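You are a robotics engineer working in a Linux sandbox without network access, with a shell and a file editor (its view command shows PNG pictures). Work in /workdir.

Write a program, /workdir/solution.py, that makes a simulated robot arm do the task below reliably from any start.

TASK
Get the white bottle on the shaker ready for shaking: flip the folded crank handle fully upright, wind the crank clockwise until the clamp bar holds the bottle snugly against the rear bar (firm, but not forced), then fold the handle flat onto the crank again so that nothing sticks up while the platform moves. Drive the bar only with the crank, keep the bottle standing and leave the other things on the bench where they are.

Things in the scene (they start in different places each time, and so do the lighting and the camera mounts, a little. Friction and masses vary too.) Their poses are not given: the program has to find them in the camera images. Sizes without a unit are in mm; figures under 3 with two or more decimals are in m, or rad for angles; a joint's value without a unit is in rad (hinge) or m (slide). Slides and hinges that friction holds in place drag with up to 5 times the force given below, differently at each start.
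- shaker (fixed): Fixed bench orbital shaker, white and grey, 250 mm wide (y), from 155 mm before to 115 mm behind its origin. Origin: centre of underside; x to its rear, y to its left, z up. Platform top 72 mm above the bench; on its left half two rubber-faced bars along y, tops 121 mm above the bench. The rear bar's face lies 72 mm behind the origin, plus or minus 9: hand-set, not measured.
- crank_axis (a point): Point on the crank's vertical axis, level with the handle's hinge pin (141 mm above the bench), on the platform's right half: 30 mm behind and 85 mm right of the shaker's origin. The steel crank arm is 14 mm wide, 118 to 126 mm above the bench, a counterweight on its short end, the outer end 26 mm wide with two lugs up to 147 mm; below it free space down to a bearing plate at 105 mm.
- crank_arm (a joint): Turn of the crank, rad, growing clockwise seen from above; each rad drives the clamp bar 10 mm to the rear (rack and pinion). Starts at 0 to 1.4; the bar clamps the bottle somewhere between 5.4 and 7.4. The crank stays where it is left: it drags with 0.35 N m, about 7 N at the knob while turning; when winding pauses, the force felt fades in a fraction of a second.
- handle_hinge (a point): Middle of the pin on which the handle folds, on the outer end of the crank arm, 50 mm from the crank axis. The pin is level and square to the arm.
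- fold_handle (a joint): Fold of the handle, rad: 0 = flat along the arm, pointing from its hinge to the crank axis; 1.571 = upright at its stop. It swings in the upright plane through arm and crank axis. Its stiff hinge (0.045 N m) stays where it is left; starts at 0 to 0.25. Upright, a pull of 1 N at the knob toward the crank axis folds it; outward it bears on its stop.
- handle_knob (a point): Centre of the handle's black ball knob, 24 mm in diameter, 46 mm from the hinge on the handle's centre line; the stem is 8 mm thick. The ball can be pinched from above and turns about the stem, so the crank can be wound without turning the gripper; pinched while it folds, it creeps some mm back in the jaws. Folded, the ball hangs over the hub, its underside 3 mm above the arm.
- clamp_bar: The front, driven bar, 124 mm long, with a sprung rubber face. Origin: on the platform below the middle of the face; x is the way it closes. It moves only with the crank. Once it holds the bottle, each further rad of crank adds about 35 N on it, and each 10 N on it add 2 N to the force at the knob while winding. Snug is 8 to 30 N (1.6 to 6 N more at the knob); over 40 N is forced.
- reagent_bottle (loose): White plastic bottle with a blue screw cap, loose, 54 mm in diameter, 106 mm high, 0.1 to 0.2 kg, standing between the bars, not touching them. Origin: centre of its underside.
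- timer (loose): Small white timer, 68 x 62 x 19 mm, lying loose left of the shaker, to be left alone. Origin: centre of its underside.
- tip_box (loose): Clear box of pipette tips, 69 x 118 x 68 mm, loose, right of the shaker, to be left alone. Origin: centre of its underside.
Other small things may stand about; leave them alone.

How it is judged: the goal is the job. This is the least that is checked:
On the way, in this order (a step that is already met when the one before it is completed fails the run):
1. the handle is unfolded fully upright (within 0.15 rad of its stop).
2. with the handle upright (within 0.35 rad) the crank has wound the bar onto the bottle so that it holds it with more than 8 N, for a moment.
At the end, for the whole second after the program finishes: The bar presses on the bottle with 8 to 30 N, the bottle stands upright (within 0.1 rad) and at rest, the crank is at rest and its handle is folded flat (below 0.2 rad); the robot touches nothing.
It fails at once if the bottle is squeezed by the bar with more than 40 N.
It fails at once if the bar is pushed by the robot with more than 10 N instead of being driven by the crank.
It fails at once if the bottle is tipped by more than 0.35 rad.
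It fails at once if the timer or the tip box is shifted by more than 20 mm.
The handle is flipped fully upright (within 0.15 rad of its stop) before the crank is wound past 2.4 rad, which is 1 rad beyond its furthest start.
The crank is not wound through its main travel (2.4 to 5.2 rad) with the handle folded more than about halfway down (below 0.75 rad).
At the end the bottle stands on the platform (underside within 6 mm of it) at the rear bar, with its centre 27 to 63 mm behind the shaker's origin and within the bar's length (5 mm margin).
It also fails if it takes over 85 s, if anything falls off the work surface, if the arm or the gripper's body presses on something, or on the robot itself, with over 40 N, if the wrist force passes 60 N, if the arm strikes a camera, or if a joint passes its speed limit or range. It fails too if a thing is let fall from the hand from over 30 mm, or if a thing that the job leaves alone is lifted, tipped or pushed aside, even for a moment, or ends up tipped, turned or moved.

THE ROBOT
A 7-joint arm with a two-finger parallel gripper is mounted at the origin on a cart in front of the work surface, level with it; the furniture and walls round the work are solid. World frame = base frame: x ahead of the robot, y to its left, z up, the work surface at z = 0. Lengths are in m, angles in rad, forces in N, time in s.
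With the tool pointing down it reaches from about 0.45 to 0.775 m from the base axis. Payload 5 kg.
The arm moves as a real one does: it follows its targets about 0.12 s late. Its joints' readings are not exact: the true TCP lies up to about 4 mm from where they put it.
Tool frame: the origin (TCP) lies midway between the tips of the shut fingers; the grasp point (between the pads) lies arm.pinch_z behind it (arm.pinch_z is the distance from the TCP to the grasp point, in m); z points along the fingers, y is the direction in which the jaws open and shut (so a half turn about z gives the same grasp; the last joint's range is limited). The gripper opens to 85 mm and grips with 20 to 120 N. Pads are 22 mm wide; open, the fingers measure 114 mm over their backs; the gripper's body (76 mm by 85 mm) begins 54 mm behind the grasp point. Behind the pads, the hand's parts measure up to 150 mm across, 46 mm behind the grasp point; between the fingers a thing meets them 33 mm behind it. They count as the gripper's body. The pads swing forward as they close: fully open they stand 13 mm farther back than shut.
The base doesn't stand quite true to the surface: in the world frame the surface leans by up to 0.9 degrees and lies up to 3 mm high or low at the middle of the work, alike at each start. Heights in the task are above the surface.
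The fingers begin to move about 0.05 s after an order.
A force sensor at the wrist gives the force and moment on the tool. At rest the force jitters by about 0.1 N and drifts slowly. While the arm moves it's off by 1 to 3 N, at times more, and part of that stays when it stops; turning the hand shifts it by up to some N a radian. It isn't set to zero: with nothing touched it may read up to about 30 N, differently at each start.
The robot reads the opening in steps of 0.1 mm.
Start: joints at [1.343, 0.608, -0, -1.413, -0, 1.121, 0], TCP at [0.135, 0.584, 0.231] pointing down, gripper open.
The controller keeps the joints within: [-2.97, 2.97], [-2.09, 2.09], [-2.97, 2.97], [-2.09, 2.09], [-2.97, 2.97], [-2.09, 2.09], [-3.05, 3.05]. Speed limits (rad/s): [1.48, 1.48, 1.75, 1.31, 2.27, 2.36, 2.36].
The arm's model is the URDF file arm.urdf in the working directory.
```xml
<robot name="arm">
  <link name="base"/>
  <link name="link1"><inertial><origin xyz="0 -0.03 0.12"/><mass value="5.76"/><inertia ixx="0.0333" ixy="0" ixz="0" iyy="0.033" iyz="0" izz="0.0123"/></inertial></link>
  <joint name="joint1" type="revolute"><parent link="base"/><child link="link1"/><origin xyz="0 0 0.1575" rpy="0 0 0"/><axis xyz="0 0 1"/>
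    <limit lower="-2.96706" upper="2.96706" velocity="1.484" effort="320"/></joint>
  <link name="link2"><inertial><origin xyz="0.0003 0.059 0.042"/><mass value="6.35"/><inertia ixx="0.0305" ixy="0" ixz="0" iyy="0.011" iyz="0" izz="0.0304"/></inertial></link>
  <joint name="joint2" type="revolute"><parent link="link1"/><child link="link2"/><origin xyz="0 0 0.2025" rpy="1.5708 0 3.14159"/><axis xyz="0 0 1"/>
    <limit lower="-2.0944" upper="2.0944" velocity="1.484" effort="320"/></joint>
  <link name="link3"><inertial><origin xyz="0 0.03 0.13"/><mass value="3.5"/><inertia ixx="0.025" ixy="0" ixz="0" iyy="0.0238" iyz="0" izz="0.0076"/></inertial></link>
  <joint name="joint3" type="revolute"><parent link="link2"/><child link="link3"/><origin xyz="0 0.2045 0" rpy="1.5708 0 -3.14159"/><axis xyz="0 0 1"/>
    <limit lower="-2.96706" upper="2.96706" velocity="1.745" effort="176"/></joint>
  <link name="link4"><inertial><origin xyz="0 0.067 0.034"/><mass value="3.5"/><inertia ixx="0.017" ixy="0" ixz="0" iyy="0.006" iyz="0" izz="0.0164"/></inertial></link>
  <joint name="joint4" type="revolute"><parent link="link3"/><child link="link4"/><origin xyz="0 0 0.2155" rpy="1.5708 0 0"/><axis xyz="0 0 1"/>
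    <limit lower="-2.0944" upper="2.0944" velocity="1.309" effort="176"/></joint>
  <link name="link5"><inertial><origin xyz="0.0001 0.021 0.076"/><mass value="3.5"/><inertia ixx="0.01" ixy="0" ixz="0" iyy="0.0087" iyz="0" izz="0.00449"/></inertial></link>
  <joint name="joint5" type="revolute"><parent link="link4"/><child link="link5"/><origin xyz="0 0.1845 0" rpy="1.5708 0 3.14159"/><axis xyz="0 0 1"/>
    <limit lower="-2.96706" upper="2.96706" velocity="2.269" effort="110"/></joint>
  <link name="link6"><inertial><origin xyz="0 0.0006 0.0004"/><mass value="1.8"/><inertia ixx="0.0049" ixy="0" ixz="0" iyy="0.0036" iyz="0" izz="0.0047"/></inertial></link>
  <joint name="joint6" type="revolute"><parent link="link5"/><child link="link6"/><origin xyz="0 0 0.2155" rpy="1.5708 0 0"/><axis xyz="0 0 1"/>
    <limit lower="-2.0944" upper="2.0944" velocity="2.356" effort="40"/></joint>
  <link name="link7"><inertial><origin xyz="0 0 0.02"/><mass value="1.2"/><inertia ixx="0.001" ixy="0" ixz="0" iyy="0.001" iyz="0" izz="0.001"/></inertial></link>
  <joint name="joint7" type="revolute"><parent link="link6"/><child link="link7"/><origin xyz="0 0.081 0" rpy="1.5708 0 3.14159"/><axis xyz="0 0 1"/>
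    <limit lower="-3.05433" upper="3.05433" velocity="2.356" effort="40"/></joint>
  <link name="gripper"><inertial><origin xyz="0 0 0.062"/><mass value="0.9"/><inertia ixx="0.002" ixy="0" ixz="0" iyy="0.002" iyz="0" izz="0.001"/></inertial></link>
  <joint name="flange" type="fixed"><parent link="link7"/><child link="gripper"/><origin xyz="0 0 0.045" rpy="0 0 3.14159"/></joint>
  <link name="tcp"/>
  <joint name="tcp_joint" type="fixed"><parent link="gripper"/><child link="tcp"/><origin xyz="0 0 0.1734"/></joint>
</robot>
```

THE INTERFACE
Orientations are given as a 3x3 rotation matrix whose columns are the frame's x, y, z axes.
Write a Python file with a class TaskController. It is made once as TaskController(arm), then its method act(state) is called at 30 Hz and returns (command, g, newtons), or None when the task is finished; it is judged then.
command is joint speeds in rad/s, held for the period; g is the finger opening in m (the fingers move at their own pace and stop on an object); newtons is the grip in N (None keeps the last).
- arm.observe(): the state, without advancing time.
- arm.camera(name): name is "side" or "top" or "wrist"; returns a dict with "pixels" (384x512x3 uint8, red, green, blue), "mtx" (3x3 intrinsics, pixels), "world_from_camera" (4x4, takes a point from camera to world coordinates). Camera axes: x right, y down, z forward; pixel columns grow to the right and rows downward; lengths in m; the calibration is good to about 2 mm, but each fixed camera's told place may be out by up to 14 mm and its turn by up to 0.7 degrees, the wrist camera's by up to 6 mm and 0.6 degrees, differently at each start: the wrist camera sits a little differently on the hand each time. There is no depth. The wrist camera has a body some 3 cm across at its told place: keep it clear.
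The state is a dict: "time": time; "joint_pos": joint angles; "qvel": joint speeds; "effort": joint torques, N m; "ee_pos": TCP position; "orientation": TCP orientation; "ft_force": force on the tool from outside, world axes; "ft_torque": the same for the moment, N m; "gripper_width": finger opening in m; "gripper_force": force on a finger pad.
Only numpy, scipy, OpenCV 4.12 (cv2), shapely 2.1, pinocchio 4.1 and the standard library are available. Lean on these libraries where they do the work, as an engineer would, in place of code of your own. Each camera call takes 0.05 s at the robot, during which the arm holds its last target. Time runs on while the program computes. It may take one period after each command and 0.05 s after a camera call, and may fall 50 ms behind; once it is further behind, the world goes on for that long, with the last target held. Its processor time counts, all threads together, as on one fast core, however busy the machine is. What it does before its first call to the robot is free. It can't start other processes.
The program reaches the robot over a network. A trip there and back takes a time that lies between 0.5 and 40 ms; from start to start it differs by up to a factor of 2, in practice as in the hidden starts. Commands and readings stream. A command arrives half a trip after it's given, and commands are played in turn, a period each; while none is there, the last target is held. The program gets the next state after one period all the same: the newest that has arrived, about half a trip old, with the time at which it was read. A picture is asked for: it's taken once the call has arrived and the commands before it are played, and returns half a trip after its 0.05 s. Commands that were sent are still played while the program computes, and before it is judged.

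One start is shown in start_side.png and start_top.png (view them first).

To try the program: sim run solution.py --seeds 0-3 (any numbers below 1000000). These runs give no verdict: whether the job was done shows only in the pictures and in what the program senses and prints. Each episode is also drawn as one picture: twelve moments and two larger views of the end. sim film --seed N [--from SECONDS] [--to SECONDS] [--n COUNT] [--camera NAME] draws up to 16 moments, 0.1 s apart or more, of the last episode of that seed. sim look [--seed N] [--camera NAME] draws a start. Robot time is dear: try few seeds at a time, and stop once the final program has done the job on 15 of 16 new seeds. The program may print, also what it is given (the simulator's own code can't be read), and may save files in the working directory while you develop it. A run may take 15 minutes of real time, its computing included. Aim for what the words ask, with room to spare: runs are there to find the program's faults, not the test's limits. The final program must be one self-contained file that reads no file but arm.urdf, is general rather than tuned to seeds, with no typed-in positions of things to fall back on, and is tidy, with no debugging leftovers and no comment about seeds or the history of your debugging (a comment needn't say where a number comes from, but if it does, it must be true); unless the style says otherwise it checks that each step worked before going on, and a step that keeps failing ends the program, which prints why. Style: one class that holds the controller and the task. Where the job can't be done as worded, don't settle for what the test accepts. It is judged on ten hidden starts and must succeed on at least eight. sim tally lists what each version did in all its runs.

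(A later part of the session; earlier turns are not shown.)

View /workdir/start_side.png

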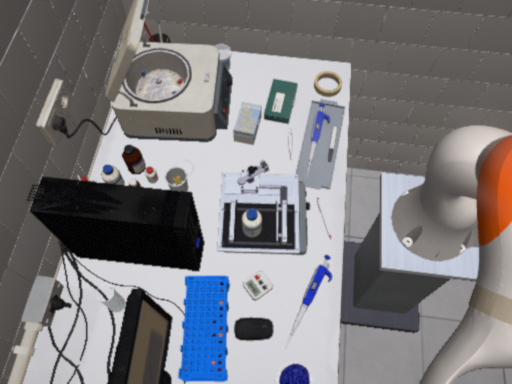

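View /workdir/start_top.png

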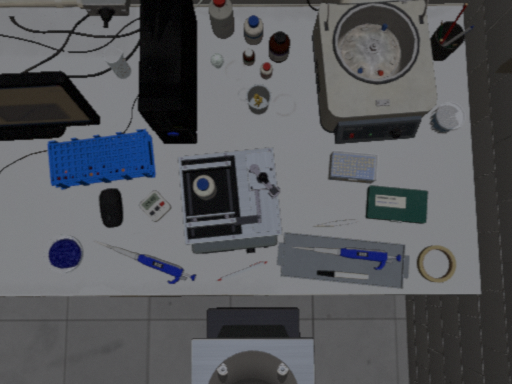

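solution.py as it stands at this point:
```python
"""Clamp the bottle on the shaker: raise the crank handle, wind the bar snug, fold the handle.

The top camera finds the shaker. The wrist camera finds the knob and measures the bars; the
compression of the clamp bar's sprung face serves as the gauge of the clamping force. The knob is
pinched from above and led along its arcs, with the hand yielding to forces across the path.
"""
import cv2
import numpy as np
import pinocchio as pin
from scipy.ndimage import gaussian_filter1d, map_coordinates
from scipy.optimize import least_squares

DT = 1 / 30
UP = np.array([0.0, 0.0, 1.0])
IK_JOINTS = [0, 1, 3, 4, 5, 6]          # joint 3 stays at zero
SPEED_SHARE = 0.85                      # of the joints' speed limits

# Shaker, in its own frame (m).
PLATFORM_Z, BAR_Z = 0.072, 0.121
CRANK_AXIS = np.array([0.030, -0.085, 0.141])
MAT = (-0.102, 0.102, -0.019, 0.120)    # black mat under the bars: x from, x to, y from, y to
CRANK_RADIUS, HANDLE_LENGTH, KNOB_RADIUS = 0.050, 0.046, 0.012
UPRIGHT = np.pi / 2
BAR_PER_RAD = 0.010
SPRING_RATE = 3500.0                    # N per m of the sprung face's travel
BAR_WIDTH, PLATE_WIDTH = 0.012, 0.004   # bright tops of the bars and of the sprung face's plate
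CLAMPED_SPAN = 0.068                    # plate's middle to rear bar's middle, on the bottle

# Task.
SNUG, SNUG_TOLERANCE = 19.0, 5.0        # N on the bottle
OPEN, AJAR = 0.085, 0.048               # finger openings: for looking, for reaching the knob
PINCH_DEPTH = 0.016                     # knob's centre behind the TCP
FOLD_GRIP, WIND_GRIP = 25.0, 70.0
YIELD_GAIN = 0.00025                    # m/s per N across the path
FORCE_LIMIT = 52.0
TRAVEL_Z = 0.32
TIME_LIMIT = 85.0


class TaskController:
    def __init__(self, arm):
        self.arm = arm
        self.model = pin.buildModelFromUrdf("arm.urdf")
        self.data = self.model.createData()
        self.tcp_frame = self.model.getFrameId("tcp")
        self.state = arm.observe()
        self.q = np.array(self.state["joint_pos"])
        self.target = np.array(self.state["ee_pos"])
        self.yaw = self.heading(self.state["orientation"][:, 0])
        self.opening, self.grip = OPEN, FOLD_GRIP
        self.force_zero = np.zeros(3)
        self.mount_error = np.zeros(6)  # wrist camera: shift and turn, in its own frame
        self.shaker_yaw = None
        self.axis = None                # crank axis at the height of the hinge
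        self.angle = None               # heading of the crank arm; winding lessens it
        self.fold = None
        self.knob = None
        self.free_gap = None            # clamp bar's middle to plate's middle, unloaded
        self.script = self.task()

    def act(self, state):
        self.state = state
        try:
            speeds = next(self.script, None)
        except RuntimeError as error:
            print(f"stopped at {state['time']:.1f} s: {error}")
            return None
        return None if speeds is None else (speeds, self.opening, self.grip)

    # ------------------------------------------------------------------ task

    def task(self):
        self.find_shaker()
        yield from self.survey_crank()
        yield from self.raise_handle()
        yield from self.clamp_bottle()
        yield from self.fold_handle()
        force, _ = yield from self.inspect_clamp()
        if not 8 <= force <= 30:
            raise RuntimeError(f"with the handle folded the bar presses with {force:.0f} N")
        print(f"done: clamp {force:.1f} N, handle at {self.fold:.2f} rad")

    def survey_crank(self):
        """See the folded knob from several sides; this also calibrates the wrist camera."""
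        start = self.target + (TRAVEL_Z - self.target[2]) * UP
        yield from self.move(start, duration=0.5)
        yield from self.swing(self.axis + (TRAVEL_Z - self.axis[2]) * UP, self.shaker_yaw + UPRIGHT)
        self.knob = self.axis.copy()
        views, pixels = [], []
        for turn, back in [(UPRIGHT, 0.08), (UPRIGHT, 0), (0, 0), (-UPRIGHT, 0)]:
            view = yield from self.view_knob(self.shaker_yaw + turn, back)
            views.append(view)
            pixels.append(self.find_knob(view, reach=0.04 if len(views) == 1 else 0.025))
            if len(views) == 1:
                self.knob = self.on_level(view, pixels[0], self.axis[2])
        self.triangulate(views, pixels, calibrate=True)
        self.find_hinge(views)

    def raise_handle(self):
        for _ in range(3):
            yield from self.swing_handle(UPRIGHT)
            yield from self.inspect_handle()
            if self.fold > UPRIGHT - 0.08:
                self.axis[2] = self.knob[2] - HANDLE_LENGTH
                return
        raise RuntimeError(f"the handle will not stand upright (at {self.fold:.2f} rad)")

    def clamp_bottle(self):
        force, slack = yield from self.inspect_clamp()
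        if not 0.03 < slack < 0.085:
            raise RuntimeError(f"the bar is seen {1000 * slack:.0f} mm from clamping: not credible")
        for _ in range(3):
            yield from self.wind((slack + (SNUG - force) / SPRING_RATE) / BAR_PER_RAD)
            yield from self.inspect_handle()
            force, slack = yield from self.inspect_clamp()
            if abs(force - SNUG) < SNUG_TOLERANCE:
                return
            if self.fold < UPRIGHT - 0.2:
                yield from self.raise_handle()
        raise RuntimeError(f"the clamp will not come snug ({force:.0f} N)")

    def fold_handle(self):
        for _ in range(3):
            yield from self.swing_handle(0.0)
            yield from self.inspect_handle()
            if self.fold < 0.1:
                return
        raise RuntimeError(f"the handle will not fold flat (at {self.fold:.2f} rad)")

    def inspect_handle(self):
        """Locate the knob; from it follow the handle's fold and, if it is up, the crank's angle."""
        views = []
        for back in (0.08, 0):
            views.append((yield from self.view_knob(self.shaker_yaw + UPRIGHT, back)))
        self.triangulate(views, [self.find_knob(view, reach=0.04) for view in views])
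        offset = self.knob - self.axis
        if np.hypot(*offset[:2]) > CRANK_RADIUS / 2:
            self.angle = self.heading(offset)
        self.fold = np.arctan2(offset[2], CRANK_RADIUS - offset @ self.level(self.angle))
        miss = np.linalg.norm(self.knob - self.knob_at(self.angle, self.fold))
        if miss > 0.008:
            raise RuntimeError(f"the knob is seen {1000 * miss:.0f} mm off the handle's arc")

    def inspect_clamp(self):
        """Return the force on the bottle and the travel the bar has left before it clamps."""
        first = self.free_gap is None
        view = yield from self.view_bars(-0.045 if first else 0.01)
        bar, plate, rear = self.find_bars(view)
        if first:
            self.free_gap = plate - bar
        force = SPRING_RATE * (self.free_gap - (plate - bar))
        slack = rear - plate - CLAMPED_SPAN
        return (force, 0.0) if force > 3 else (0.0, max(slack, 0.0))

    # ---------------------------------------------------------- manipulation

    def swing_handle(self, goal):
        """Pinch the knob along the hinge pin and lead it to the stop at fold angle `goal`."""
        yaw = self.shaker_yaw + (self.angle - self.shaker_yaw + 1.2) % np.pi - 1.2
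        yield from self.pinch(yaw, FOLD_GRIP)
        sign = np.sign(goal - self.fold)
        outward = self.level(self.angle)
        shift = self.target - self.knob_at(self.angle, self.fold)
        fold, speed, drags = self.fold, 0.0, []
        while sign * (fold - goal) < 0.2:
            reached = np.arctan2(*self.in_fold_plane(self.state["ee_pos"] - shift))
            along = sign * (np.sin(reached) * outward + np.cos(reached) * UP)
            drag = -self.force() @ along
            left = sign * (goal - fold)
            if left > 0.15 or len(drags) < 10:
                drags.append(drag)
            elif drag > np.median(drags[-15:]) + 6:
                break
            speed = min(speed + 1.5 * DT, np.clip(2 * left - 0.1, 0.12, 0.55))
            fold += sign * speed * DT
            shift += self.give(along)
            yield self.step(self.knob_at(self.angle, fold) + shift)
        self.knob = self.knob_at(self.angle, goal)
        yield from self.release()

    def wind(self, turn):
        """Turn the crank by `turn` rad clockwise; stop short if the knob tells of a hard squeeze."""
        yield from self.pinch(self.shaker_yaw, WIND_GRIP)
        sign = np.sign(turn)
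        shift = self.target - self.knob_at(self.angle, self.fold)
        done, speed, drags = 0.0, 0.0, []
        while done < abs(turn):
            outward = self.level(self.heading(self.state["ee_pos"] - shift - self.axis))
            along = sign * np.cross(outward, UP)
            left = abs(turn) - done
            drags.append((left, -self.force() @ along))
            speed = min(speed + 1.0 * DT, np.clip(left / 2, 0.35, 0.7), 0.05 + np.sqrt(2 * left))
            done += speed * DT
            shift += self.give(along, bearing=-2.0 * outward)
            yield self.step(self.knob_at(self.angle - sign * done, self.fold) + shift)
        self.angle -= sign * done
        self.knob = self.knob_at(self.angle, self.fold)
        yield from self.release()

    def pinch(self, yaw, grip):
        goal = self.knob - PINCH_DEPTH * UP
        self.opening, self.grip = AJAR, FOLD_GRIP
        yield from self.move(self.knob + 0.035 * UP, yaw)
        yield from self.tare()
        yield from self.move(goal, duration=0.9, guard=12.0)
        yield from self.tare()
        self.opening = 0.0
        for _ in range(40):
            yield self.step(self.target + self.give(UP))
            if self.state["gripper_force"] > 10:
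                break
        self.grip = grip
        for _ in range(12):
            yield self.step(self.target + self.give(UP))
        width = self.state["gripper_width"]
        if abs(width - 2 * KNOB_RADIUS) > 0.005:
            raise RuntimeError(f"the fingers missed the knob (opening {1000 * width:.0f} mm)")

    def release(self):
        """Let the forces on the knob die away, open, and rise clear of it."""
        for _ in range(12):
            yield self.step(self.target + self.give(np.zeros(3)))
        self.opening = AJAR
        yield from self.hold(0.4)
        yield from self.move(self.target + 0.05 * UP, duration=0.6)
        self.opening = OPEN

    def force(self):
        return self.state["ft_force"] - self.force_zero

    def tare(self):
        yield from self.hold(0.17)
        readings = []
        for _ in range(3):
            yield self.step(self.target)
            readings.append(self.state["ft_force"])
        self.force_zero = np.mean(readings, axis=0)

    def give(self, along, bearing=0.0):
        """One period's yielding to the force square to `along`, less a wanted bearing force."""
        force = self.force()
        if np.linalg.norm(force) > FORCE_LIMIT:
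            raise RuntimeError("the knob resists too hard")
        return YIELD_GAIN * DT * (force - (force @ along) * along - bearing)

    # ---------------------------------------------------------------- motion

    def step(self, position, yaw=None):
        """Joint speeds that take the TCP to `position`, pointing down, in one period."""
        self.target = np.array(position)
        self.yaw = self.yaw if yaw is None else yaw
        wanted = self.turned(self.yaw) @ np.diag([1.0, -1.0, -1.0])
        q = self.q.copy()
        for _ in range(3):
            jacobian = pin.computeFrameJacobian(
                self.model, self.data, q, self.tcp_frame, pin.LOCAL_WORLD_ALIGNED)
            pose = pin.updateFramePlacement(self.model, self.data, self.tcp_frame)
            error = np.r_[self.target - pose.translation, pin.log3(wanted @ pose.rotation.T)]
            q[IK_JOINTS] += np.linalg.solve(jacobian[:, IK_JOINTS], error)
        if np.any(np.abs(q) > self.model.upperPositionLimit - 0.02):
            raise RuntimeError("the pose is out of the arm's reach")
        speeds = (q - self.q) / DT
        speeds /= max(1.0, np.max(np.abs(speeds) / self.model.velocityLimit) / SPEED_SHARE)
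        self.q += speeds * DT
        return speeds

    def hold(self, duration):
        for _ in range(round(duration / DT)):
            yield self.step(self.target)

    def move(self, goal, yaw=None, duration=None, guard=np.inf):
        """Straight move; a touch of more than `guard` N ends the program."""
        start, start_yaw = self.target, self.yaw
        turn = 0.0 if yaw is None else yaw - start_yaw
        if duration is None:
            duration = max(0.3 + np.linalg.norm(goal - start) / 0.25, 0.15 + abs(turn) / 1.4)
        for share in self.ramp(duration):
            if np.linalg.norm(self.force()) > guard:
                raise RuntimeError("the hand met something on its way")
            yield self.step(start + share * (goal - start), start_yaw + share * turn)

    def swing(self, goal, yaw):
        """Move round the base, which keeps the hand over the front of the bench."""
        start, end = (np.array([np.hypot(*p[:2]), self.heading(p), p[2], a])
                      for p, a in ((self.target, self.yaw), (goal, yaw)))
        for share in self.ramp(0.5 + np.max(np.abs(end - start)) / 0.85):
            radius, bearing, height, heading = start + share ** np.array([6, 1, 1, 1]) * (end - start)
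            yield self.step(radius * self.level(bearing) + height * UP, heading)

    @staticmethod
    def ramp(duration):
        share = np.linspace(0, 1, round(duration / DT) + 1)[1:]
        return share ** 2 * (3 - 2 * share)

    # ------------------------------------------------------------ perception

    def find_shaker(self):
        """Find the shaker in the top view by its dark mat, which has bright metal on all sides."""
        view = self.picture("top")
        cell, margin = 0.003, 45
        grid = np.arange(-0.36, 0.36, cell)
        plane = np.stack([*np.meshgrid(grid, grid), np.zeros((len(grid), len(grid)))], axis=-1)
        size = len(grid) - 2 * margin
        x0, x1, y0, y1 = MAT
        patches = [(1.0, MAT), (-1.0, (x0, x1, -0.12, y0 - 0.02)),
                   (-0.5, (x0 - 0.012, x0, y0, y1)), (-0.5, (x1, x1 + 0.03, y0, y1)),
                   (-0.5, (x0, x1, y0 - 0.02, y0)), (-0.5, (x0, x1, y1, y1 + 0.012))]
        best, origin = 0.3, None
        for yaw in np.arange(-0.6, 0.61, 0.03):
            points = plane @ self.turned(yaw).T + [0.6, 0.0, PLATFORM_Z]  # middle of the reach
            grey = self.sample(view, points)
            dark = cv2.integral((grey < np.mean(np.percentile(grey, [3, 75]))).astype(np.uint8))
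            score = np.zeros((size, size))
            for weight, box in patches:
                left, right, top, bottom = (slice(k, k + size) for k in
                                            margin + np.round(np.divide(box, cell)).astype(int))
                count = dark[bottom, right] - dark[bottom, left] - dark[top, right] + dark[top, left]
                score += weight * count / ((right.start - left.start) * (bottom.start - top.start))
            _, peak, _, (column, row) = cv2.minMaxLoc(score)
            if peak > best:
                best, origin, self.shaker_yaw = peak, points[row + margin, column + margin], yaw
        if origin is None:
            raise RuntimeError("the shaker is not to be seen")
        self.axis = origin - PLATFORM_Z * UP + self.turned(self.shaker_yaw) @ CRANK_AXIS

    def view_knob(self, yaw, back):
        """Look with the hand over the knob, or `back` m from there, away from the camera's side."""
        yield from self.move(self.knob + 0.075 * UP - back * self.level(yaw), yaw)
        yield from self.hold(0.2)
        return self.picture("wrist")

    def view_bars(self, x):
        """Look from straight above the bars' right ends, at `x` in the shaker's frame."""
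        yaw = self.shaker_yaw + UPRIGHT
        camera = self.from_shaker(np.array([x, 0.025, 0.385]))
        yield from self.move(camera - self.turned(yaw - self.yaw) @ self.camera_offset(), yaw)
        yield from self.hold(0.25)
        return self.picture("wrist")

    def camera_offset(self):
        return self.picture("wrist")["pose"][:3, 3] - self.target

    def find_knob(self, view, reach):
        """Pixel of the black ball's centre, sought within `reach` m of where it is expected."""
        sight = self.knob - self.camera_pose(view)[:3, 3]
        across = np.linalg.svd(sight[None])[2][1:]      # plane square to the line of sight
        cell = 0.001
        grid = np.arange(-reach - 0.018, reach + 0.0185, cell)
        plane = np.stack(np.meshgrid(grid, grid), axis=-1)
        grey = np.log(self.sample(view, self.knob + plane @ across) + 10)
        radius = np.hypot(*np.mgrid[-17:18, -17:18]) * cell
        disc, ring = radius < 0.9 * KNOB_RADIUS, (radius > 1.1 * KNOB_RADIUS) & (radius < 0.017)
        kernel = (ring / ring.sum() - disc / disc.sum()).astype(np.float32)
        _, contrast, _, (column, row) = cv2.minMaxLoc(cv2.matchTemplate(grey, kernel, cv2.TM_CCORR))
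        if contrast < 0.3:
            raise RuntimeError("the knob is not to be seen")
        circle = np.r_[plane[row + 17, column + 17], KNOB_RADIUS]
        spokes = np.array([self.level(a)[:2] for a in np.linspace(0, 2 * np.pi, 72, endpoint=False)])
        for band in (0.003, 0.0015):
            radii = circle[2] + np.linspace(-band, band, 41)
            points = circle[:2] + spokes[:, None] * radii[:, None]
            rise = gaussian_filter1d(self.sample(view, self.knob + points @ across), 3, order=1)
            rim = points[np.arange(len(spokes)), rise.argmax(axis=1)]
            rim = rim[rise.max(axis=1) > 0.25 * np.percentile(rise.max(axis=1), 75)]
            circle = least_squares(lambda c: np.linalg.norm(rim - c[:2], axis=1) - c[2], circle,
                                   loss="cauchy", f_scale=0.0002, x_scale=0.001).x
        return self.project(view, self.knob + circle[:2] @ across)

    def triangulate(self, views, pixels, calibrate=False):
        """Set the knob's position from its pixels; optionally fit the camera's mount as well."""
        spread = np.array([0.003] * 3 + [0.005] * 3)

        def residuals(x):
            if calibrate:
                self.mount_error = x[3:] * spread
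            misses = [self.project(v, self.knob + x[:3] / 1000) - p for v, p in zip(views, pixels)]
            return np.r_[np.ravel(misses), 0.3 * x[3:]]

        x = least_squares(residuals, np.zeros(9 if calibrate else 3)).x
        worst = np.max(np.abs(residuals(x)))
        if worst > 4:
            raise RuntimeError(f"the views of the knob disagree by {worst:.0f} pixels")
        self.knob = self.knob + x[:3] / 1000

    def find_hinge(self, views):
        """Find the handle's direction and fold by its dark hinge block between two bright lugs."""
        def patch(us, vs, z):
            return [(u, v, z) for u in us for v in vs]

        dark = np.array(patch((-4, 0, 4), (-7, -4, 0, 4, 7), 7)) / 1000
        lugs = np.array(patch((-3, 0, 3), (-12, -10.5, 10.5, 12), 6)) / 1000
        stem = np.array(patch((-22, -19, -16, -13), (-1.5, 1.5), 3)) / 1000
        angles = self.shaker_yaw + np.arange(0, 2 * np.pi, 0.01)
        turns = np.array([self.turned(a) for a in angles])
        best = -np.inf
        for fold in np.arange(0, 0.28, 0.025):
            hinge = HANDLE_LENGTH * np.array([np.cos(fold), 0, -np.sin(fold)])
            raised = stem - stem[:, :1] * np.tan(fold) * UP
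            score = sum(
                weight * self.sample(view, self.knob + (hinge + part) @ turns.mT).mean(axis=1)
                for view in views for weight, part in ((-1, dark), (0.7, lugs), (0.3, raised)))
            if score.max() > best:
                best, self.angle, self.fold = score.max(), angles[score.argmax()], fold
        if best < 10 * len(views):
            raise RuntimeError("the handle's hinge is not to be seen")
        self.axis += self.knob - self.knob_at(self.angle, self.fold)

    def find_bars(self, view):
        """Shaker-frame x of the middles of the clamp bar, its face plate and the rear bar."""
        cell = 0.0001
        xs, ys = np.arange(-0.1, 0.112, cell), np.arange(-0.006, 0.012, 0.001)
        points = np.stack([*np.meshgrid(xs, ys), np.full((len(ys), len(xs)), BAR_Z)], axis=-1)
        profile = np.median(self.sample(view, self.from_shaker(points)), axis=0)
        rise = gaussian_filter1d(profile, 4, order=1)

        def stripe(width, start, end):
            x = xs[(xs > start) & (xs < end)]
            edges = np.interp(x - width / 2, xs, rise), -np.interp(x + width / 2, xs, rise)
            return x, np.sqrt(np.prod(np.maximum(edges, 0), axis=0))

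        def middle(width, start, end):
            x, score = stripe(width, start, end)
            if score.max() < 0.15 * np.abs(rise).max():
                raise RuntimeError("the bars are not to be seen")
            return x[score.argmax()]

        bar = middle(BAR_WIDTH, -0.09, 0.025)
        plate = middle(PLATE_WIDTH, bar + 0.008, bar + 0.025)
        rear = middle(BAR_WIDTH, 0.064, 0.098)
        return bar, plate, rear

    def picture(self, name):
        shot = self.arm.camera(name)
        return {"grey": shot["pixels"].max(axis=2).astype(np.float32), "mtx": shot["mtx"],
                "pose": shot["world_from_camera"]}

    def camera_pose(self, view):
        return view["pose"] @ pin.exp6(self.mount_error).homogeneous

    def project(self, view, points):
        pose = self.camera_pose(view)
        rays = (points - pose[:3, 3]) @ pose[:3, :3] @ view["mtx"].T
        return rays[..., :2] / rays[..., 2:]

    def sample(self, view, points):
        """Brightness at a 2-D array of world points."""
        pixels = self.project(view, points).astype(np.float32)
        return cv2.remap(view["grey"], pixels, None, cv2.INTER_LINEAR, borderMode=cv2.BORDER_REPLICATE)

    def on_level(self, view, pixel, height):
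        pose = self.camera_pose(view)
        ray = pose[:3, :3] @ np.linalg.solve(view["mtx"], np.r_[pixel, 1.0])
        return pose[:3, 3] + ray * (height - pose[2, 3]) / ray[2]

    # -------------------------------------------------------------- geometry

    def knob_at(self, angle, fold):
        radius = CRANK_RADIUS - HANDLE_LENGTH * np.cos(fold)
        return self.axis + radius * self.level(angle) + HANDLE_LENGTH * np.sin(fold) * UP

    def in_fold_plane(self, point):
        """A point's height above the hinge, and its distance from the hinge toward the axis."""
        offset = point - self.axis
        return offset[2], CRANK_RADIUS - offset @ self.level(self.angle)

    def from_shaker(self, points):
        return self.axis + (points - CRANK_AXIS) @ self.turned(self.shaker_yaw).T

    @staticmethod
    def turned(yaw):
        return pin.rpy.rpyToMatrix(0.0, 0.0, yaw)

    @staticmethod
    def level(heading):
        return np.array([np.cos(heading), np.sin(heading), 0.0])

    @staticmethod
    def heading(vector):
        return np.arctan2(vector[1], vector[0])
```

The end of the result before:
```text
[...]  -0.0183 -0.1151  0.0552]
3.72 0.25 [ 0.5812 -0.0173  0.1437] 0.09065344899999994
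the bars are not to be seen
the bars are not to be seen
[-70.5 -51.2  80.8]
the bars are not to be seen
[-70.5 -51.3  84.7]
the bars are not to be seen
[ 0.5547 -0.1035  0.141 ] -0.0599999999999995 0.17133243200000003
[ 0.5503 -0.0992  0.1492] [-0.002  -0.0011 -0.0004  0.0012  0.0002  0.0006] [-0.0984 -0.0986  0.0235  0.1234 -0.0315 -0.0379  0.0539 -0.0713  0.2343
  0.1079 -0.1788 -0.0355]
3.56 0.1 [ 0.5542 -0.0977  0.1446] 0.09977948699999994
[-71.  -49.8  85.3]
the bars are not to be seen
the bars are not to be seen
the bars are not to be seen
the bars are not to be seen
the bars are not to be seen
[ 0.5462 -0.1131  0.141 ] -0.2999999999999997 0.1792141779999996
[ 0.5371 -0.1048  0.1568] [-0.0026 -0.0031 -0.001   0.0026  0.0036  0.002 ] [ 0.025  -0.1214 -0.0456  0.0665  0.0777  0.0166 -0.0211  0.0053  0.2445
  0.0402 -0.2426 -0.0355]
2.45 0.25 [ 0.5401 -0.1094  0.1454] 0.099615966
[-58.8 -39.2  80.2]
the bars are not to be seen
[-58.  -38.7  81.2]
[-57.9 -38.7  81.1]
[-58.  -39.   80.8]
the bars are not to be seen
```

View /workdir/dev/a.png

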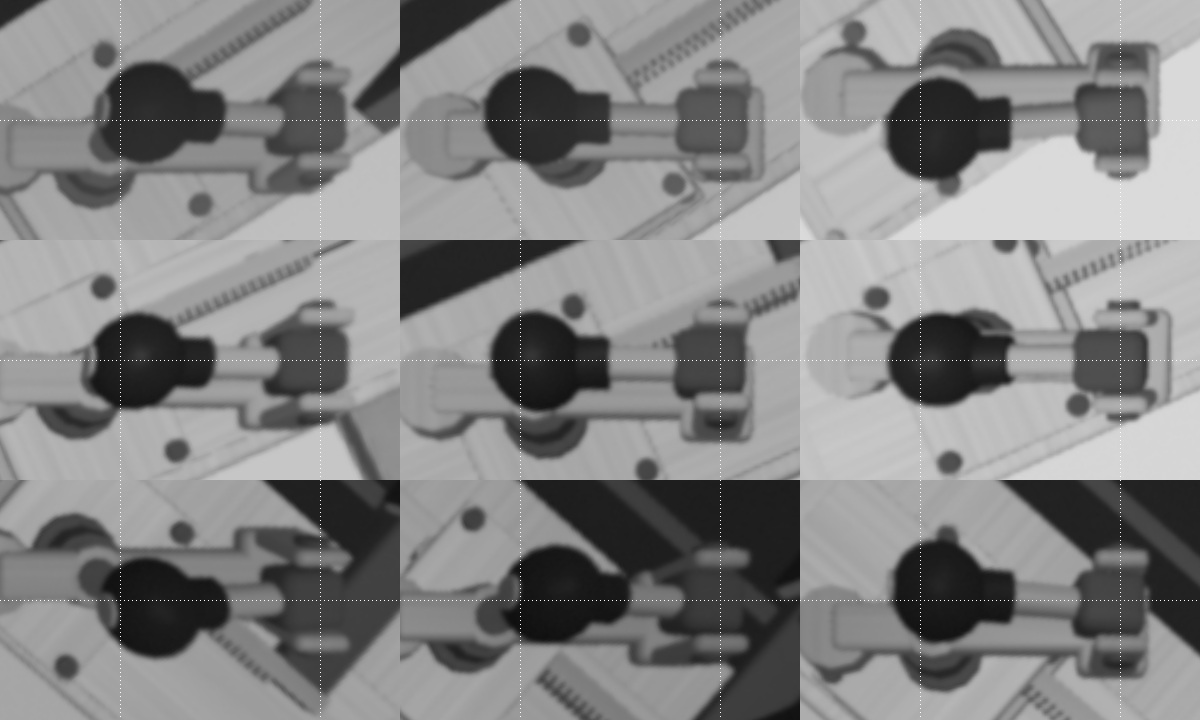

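```bash
cd /workdir; python - <<'E'
s=open('solution.py').read()
s=s.replace('''        yield from self.move(camera - self.turned(yaw - self.yaw) @ self.camera_offset(), yaw)
''','''        yield from self.move(camera - self.turned(yaw) @ self.camera_offset, yaw)
''').replace('''    def camera_offset(self):
        return self.picture("wrist")["pose"][:3, 3] - self.target

''','').replace('''        self.triangulate(views, pixels, calibrate=True)
''','''        self.triangulate(views, pixels, calibrate=True)
        self.camera_offset = self.turned(-self.yaw) @ (self.camera_pose(view)[:3, 3] - self.target)
''').replace('''        self.shaker_yaw = None
''','''        self.camera_offset = None       # wrist camera from the TCP, with the hand's yaw at zero
        self.shaker_yaw = None
''')
open('solution.py','w').write(s)
E
cat > dev/wrap.py <<'E'

import pickle as _pk, sys as _sys
_Base=TaskController
class TaskController(_Base):
    def __init__(s,arm):
        np.set_printoptions(precision=4,suppress=True)
        super().__init__(arm); s.fh=open('dev/log_%+.1f.pkl'%s.state['ft_force'].sum(),'wb'); print('log',s.fh.name); s.tag=''
    def put(s,*a): _pk.dump(a,s.fh); s.fh.flush()
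    def act(s,st):
        r=super().act(st); g=s.script; names=[]
        while g is not None and hasattr(g,'gi_code'): names.append(g.gi_code.co_name); g=g.gi_yieldfrom
        s.put('s',st,s.target.copy(),s.force_zero.copy(),names,None if s.axis is None else s.axis.copy(),s.angle)
        return r
    def picture(s,n):
        v=super().picture(n); s.put('v',n,dict(v,grey=v['grey'].astype(np.uint8)),s.state['time'],dict(axis=s.axis,shaker_yaw=s.shaker_yaw,mount_error=s.mount_error,knob=s.knob)); return v
    def find_hinge(s,v):
        super().find_hinge(v); print('%.1f'%s.state['time'],'axis',s.axis,'yaw %.2f ang %.2f fold %.2f'%(s.shaker_yaw,s.angle-s.shaker_yaw,s.fold),s.mount_error)
    def inspect_handle(s):
        k=s.knob.copy(); a=s.angle
        yield from super().inspect_handle()
        print('%.1f'%s.state['time'],'knob dev',(s.knob-k)*1000,'fold %.3f dang %.3f miss'%(s.fold,(s.angle-a+np.pi)%(2*np.pi)-np.pi),(s.knob-s.knob_at(s.angle,s.fold))*1000)
    def find_bars(s,v):
        r=super().find_bars(v); print('%.1f'%s.state['time'],'bars',np.array(r)*1000,'gap %.2f span %.2f'%((r[1]-r[0])*1000,(r[2]-r[1])*1000)); return r
E
cat > dev/go.sh <<'E'
cd /workdir; cat solution.py dev/wrap.py > dev/dbg.py; sim run dev/dbg.py --seeds $1
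E
sh dev/go.sh 0
```

```text
seed 0: ran (53.08 s, 0.11 s of it while the program computed)
  peaks (forces smoothed over 0.04 s; joint_speed as a share of its limit): {'wrist_N': 16.81, 'joint_speed': 0.84}
  printed:
    log dev/log_-1.2.pkl
    7.9 axis [ 0.5403 -0.1094  0.143 ] yaw -0.30 ang 2.45 fold 0.28 [-0.001  -0.0038 -0.0012  0.0012 -0.0028  0.0073]
    20.2 knob dev [-0.9873  1.0088  2.6671] fold 1.599 dang 0.005 miss [-0.0422  0.0638  2.6857]
    21.0 bars [-58.5 -39.6  79.9] gap 18.90 span 119.50
    38.1 knob dev [ 0.2399  0.9953 -0.1176] fold 1.603 dang -0.020 miss [ 0.0033 -0.0015 -0.1122]
    38.8 bars [-1.5 13.1 80.8] gap 14.60 span 67.70
    50.9 knob dev [-0.5386  0.5736  0.4909] fold 0.011 dang 0.000 miss [-0.5361  0.5725 -0.0078]
    51.7 bars [-1.7 13.1 80.7] gap 14.80 span 67.60
    done: clamp 14.4 N, handle at 0.01 rad
seed 0 drawn, picture: /workdir/pics/film_7_0.png
1 run
```

```bash
cd /workdir; python -c "import matplotlib" ; cat > dev/plot.py <<'E'
import sys,pickle,numpy as np,cv2
sys.path.insert(0,'.')
from solution import TaskController as TC
def load(f):
    L=[];h=open(f,'rb')
    while 1:
        try: L.append(pickle.load(h))
        except EOFError: return L
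def chart(x,ys,w=1400,h=260,title=''):
    im=np.full((h,w,3),255,np.uint8); ys=np.array(ys); lo,hi=ys.min()-.5,ys.max()+.5
    X=lambda v:(40+(v-x.min())/(np.ptp(x)+1e-9)*(w-50)); Y=lambda v:(h-20-(v-lo)/(hi-lo)*(h-30))
    st=1 if hi-lo<10 else 2 if hi-lo<25 else 5
    for v in np.arange(np.ceil(lo/st)*st,hi,st): cv2.line(im,(40,int(Y(v))),(w,int(Y(v))),(220,)*3); cv2.putText(im,'%g'%v,(2,int(Y(v))+4),0,.4,(0,0,0))
    for v in np.arange(np.ceil(x.min()),x.max(),1): cv2.line(im,(int(X(v)),0),(int(X(v)),h-20),(220,)*3); cv2.putText(im,'%g'%v,(int(X(v)),h-5),0,.4,(0,0,0))
    for y,c in zip(ys,[(0,0,255),(0,160,0),(255,0,0),(0,0,0),(200,0,200)]): cv2.polylines(im,[np.c_[X(x),Y(y)].astype(np.int32)],0,c,1,cv2.LINE_AA)
    cv2.putText(im,title,(50,14),0,.5,(0,0,0)); return im
def segs(L,name):
    out=[];cur=[]
    for e in L:
        if e[0]!='s': continue
        if name in e[4] and 'move' not in e[4][-1:] : cur.append(e)
        elif name not in e[4] and cur: out.append(cur);cur=[]
    if cur: out.append(cur)
    return out
if __name__=='__main__':
  rows=[]
  for f in sys.argv[1:]:
    L=load(f); ims=[]
    for name in ['swing_handle','wind']:
      for S in segs(L,name):
        S=S[8:]
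        t=np.array([e[1]['time'] for e in S]); F=np.array([e[1]['ft_force']-e[3] for e in S]); P=np.array([e[1]['ee_pos']-e[5] for e in S])
        if name=='wind':
            a=np.unwrap(np.arctan2(P[:,1],P[:,0])); o=np.c_[np.cos(a),np.sin(a),0*a]; tg=np.cross(o,[0,0,1])
            ims.append(chart(t,[-(F*tg).sum(1),(F*o).sum(1),F[:,2],a[0]-a,np.hypot(P[:,0],P[:,1])*1000-50],w=900,title=f+' wind: drag(r) radial(g) z(b) angle(k) radius(m)'))
        else:
            a=S[0][6]; o=np.array([np.cos(a),np.sin(a),0]); l=np.cross(o,[0,0,1]); fo=np.arctan2(P[:,2]+.016,.05-P@o)
            tg=np.sin(fo)[:,None]*o+np.cos(fo)[:,None]*[0,0,1]; sd=np.cross(l,tg)
            ims.append(chart(t,[-(F*tg).sum(1),F@l,(F*sd).sum(1),fo*5,np.hypot(P[:,2]+.016,.05-P@o)*1000-46],w=450,title='drag(r) lat(g) stem(b) 5fold(k) len(m)'))
    r=np.hstack(ims)[:,:1800]; rows.append(np.pad(r,((0,0),(0,1800-r.shape[1]),(0,0))))
  cv2.imwrite('dev/a.png',np.vstack(rows))
E
python dev/plot.py dev/log_-1.2.pkl
cat > dev/bars.py <<'E'
from plot import *
rows=[]
for f in sys.argv[1:]:
  L=load(f); prev=None; ims=[]
  for e in L:
    if e[0]=='s': prev=e
    elif prev and 'view_bars' in prev[4]:
        T=TC.__new__(TC); T.__dict__.update(e[4]); v=dict(e[2],grey=e[2]['grey'].astype(np.float32))
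        xs,ys=np.arange(-.1,.12,.0004),np.arange(-.03,.07,.0004)
        im=T.sample(v,T.from_shaker(np.stack([*np.meshgrid(xs,ys),np.full((len(ys),len(xs)),.121)],-1))).astype(np.uint8)
        im[60,::5]=255; im[105,::5]=255
        c=chart(xs*100,[np.median(im[60:105],0)/10],w=600,h=200)
        ims.append(np.vstack([np.pad(cv2.cvtColor(im,cv2.COLOR_GRAY2BGR),((0,0),(40,560-im.shape[1]),(0,0))),c]))
  r=np.hstack(ims)[:,:1800]; rows.append(np.pad(r,((0,0),(0,1800-r.shape[1]),(0,0))))
cv2.imwrite('dev/b.png',np.vstack(rows))
E
python dev/bars.py dev/log_-1.2.pkl
```

View /workdir/dev/a.png

View /workdir/dev/b.png

View /workdir/pics/film_7_0.png

```text
Traceback (most recent call last):
  File "<string>", line 1, in <module>
    import matplotlib
ModuleNotFoundError: No module named 'matplotlib'
```

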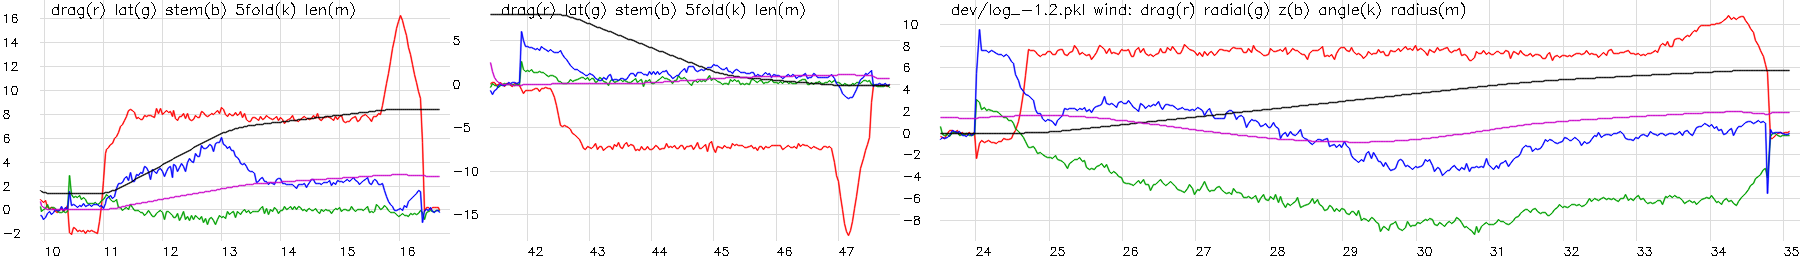

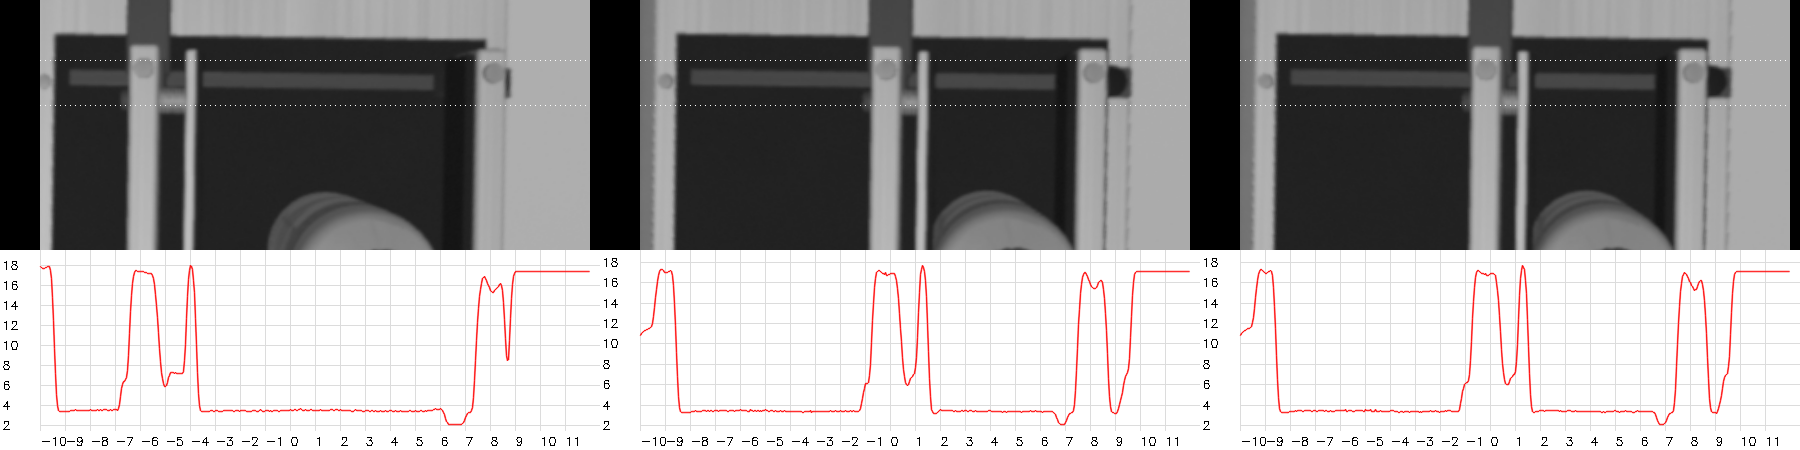

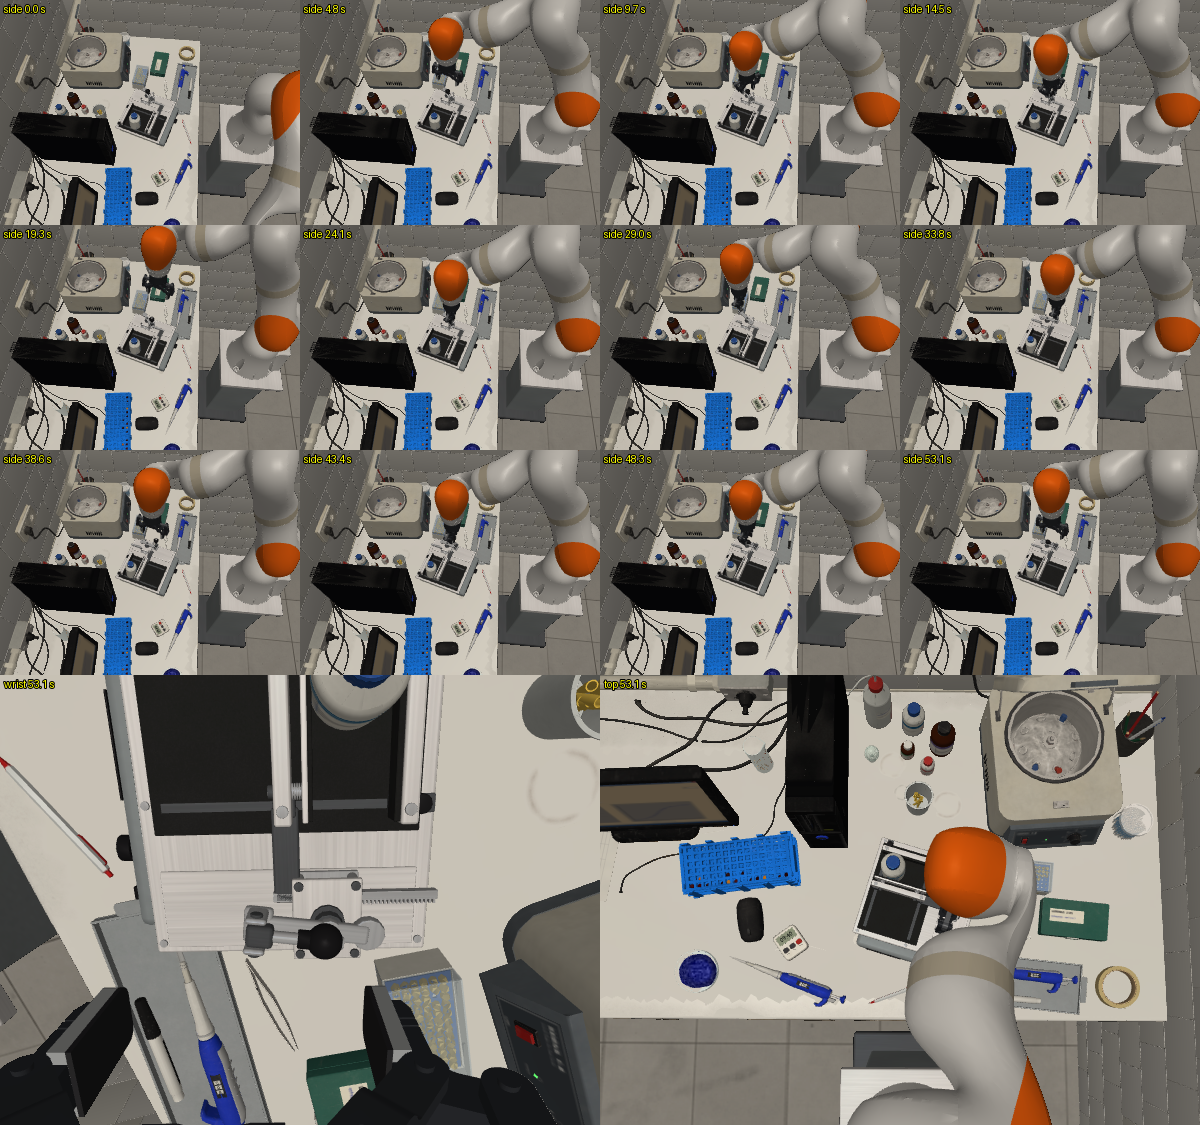

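```bash
cd /workdir; python - <<'E'
s=open('solution.py').read()
def rep(a,b):
    global s
    assert s.count(a)==1,a
    s=s.replace(a,b)
a=s.index('    def find_bars'); b=s.index('    def picture')
s=s[:a]+'''    def find_bars(self, view):
        """Shaker-frame x of three edges of bright tops: the clamp bar's front, the rear of its
        face plate, and the rear bar's front."""
        xs, ys = np.arange(-0.088, 0.1, 0.00005), np.arange(-0.005, 0.025, 0.001)
        points = np.stack([*np.meshgrid(xs, ys), np.full((len(ys), len(xs)), BAR_Z)], axis=-1)
        profile = np.median(self.sample(view, self.from_shaker(points)), axis=0)
        bright = profile > np.mean(np.percentile(profile, [25, 93]))
        rises, falls = xs[1:][bright[1:] & ~bright[:-1]], xs[1:][bright[:-1] & ~bright[1:]]
        between = 0.045                 # always between the two rubber faces
        plate = np.max(falls[falls < between], initial=-1.0)
        bar = np.min(rises[rises > plate - 0.031], initial=1.0)
        rear = np.min(rises[rises > between], initial=1.0)
        if not (0.014 < plate - bar < 0.029 and 0.056 < rear < 0.094):
            raise RuntimeError("the bars are not to be seen")
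        return bar, plate, rear

'''+s[b:]
rep('''BAR_WIDTH, PLATE_WIDTH = 0.012, 0.004   # bright tops of the bars and of the sprung face's plate
CLAMPED_SPAN = 0.068                    # plate's middle to rear bar's middle, on the bottle
''','''CLAMPED_SPAN = 0.060                    # between the metal of the bars: bottle and two rubber faces
''')
rep("clamp bar's middle to plate's middle, unloaded","clamp bar's front to its face plate's rear, unloaded")
rep("TIME_LIMIT = 85.0\n","")
rep(", map_coordinates","")
rep("SNUG, SNUG_TOLERANCE = 19.0, 5.0        # N on the bottle","SNUG = 19.0                             # N on the bottle\nHARD_SQUEEZE = 5.0                      # N more at the knob: 25 N on the bottle")
rep('''        for _ in range(3):
            yield from self.wind(''','''        for tolerance in (5, 7, 9):
            yield from self.wind(''')
rep("< SNUG_TOLERANCE","< tolerance")
rep("-0.045 if first else 0.01","-0.025 if first else 0.025")
rep('''        sign = np.sign(turn)
''','''        sign = np.sign(turn)
        self.fold = min(self.fold, UPRIGHT)
''')
rep('''            drags.append((left, -self.force() @ along))
''','''            drags.append((done, -self.force() @ along))
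            earlier = [drag for at, drag in drags if max(0.2, done - 1.4) < at < done - 0.7]
            latest = np.mean([drag for _, drag in drags[-5:]])
            if len(earlier) > 10 and latest > np.median(earlier) + HARD_SQUEEZE:
                break
''')
open('solution.py','w').write(s)
E
cat > dev/off2.py <<'E'
from plot import *
for f in sys.argv[1:]:
  L=load(f); prev=None
  for e in L:
    if e[0]=='s': prev=e
    elif prev and 'view_bars' in prev[4]:
        T=TC.__new__(TC); T.__dict__.update(e[4]); v=dict(e[2],grey=e[2]['grey'].astype(np.float32))
        r=np.array(T.find_bars(v))*1000; print(f,r,np.diff(r))
E
python dev/off2.py dev/log_-1.2.pkl
```

```text
dev/log_-1.2.pkl [-64.6  -37.7   74.25] [ 26.9  111.95]
dev/log_-1.2.pkl [-7.65 15.1  74.8 ] [22.75 59.7 ]
dev/log_-1.2.pkl [-7.7  15.1  74.75] [22.8  59.65]
```

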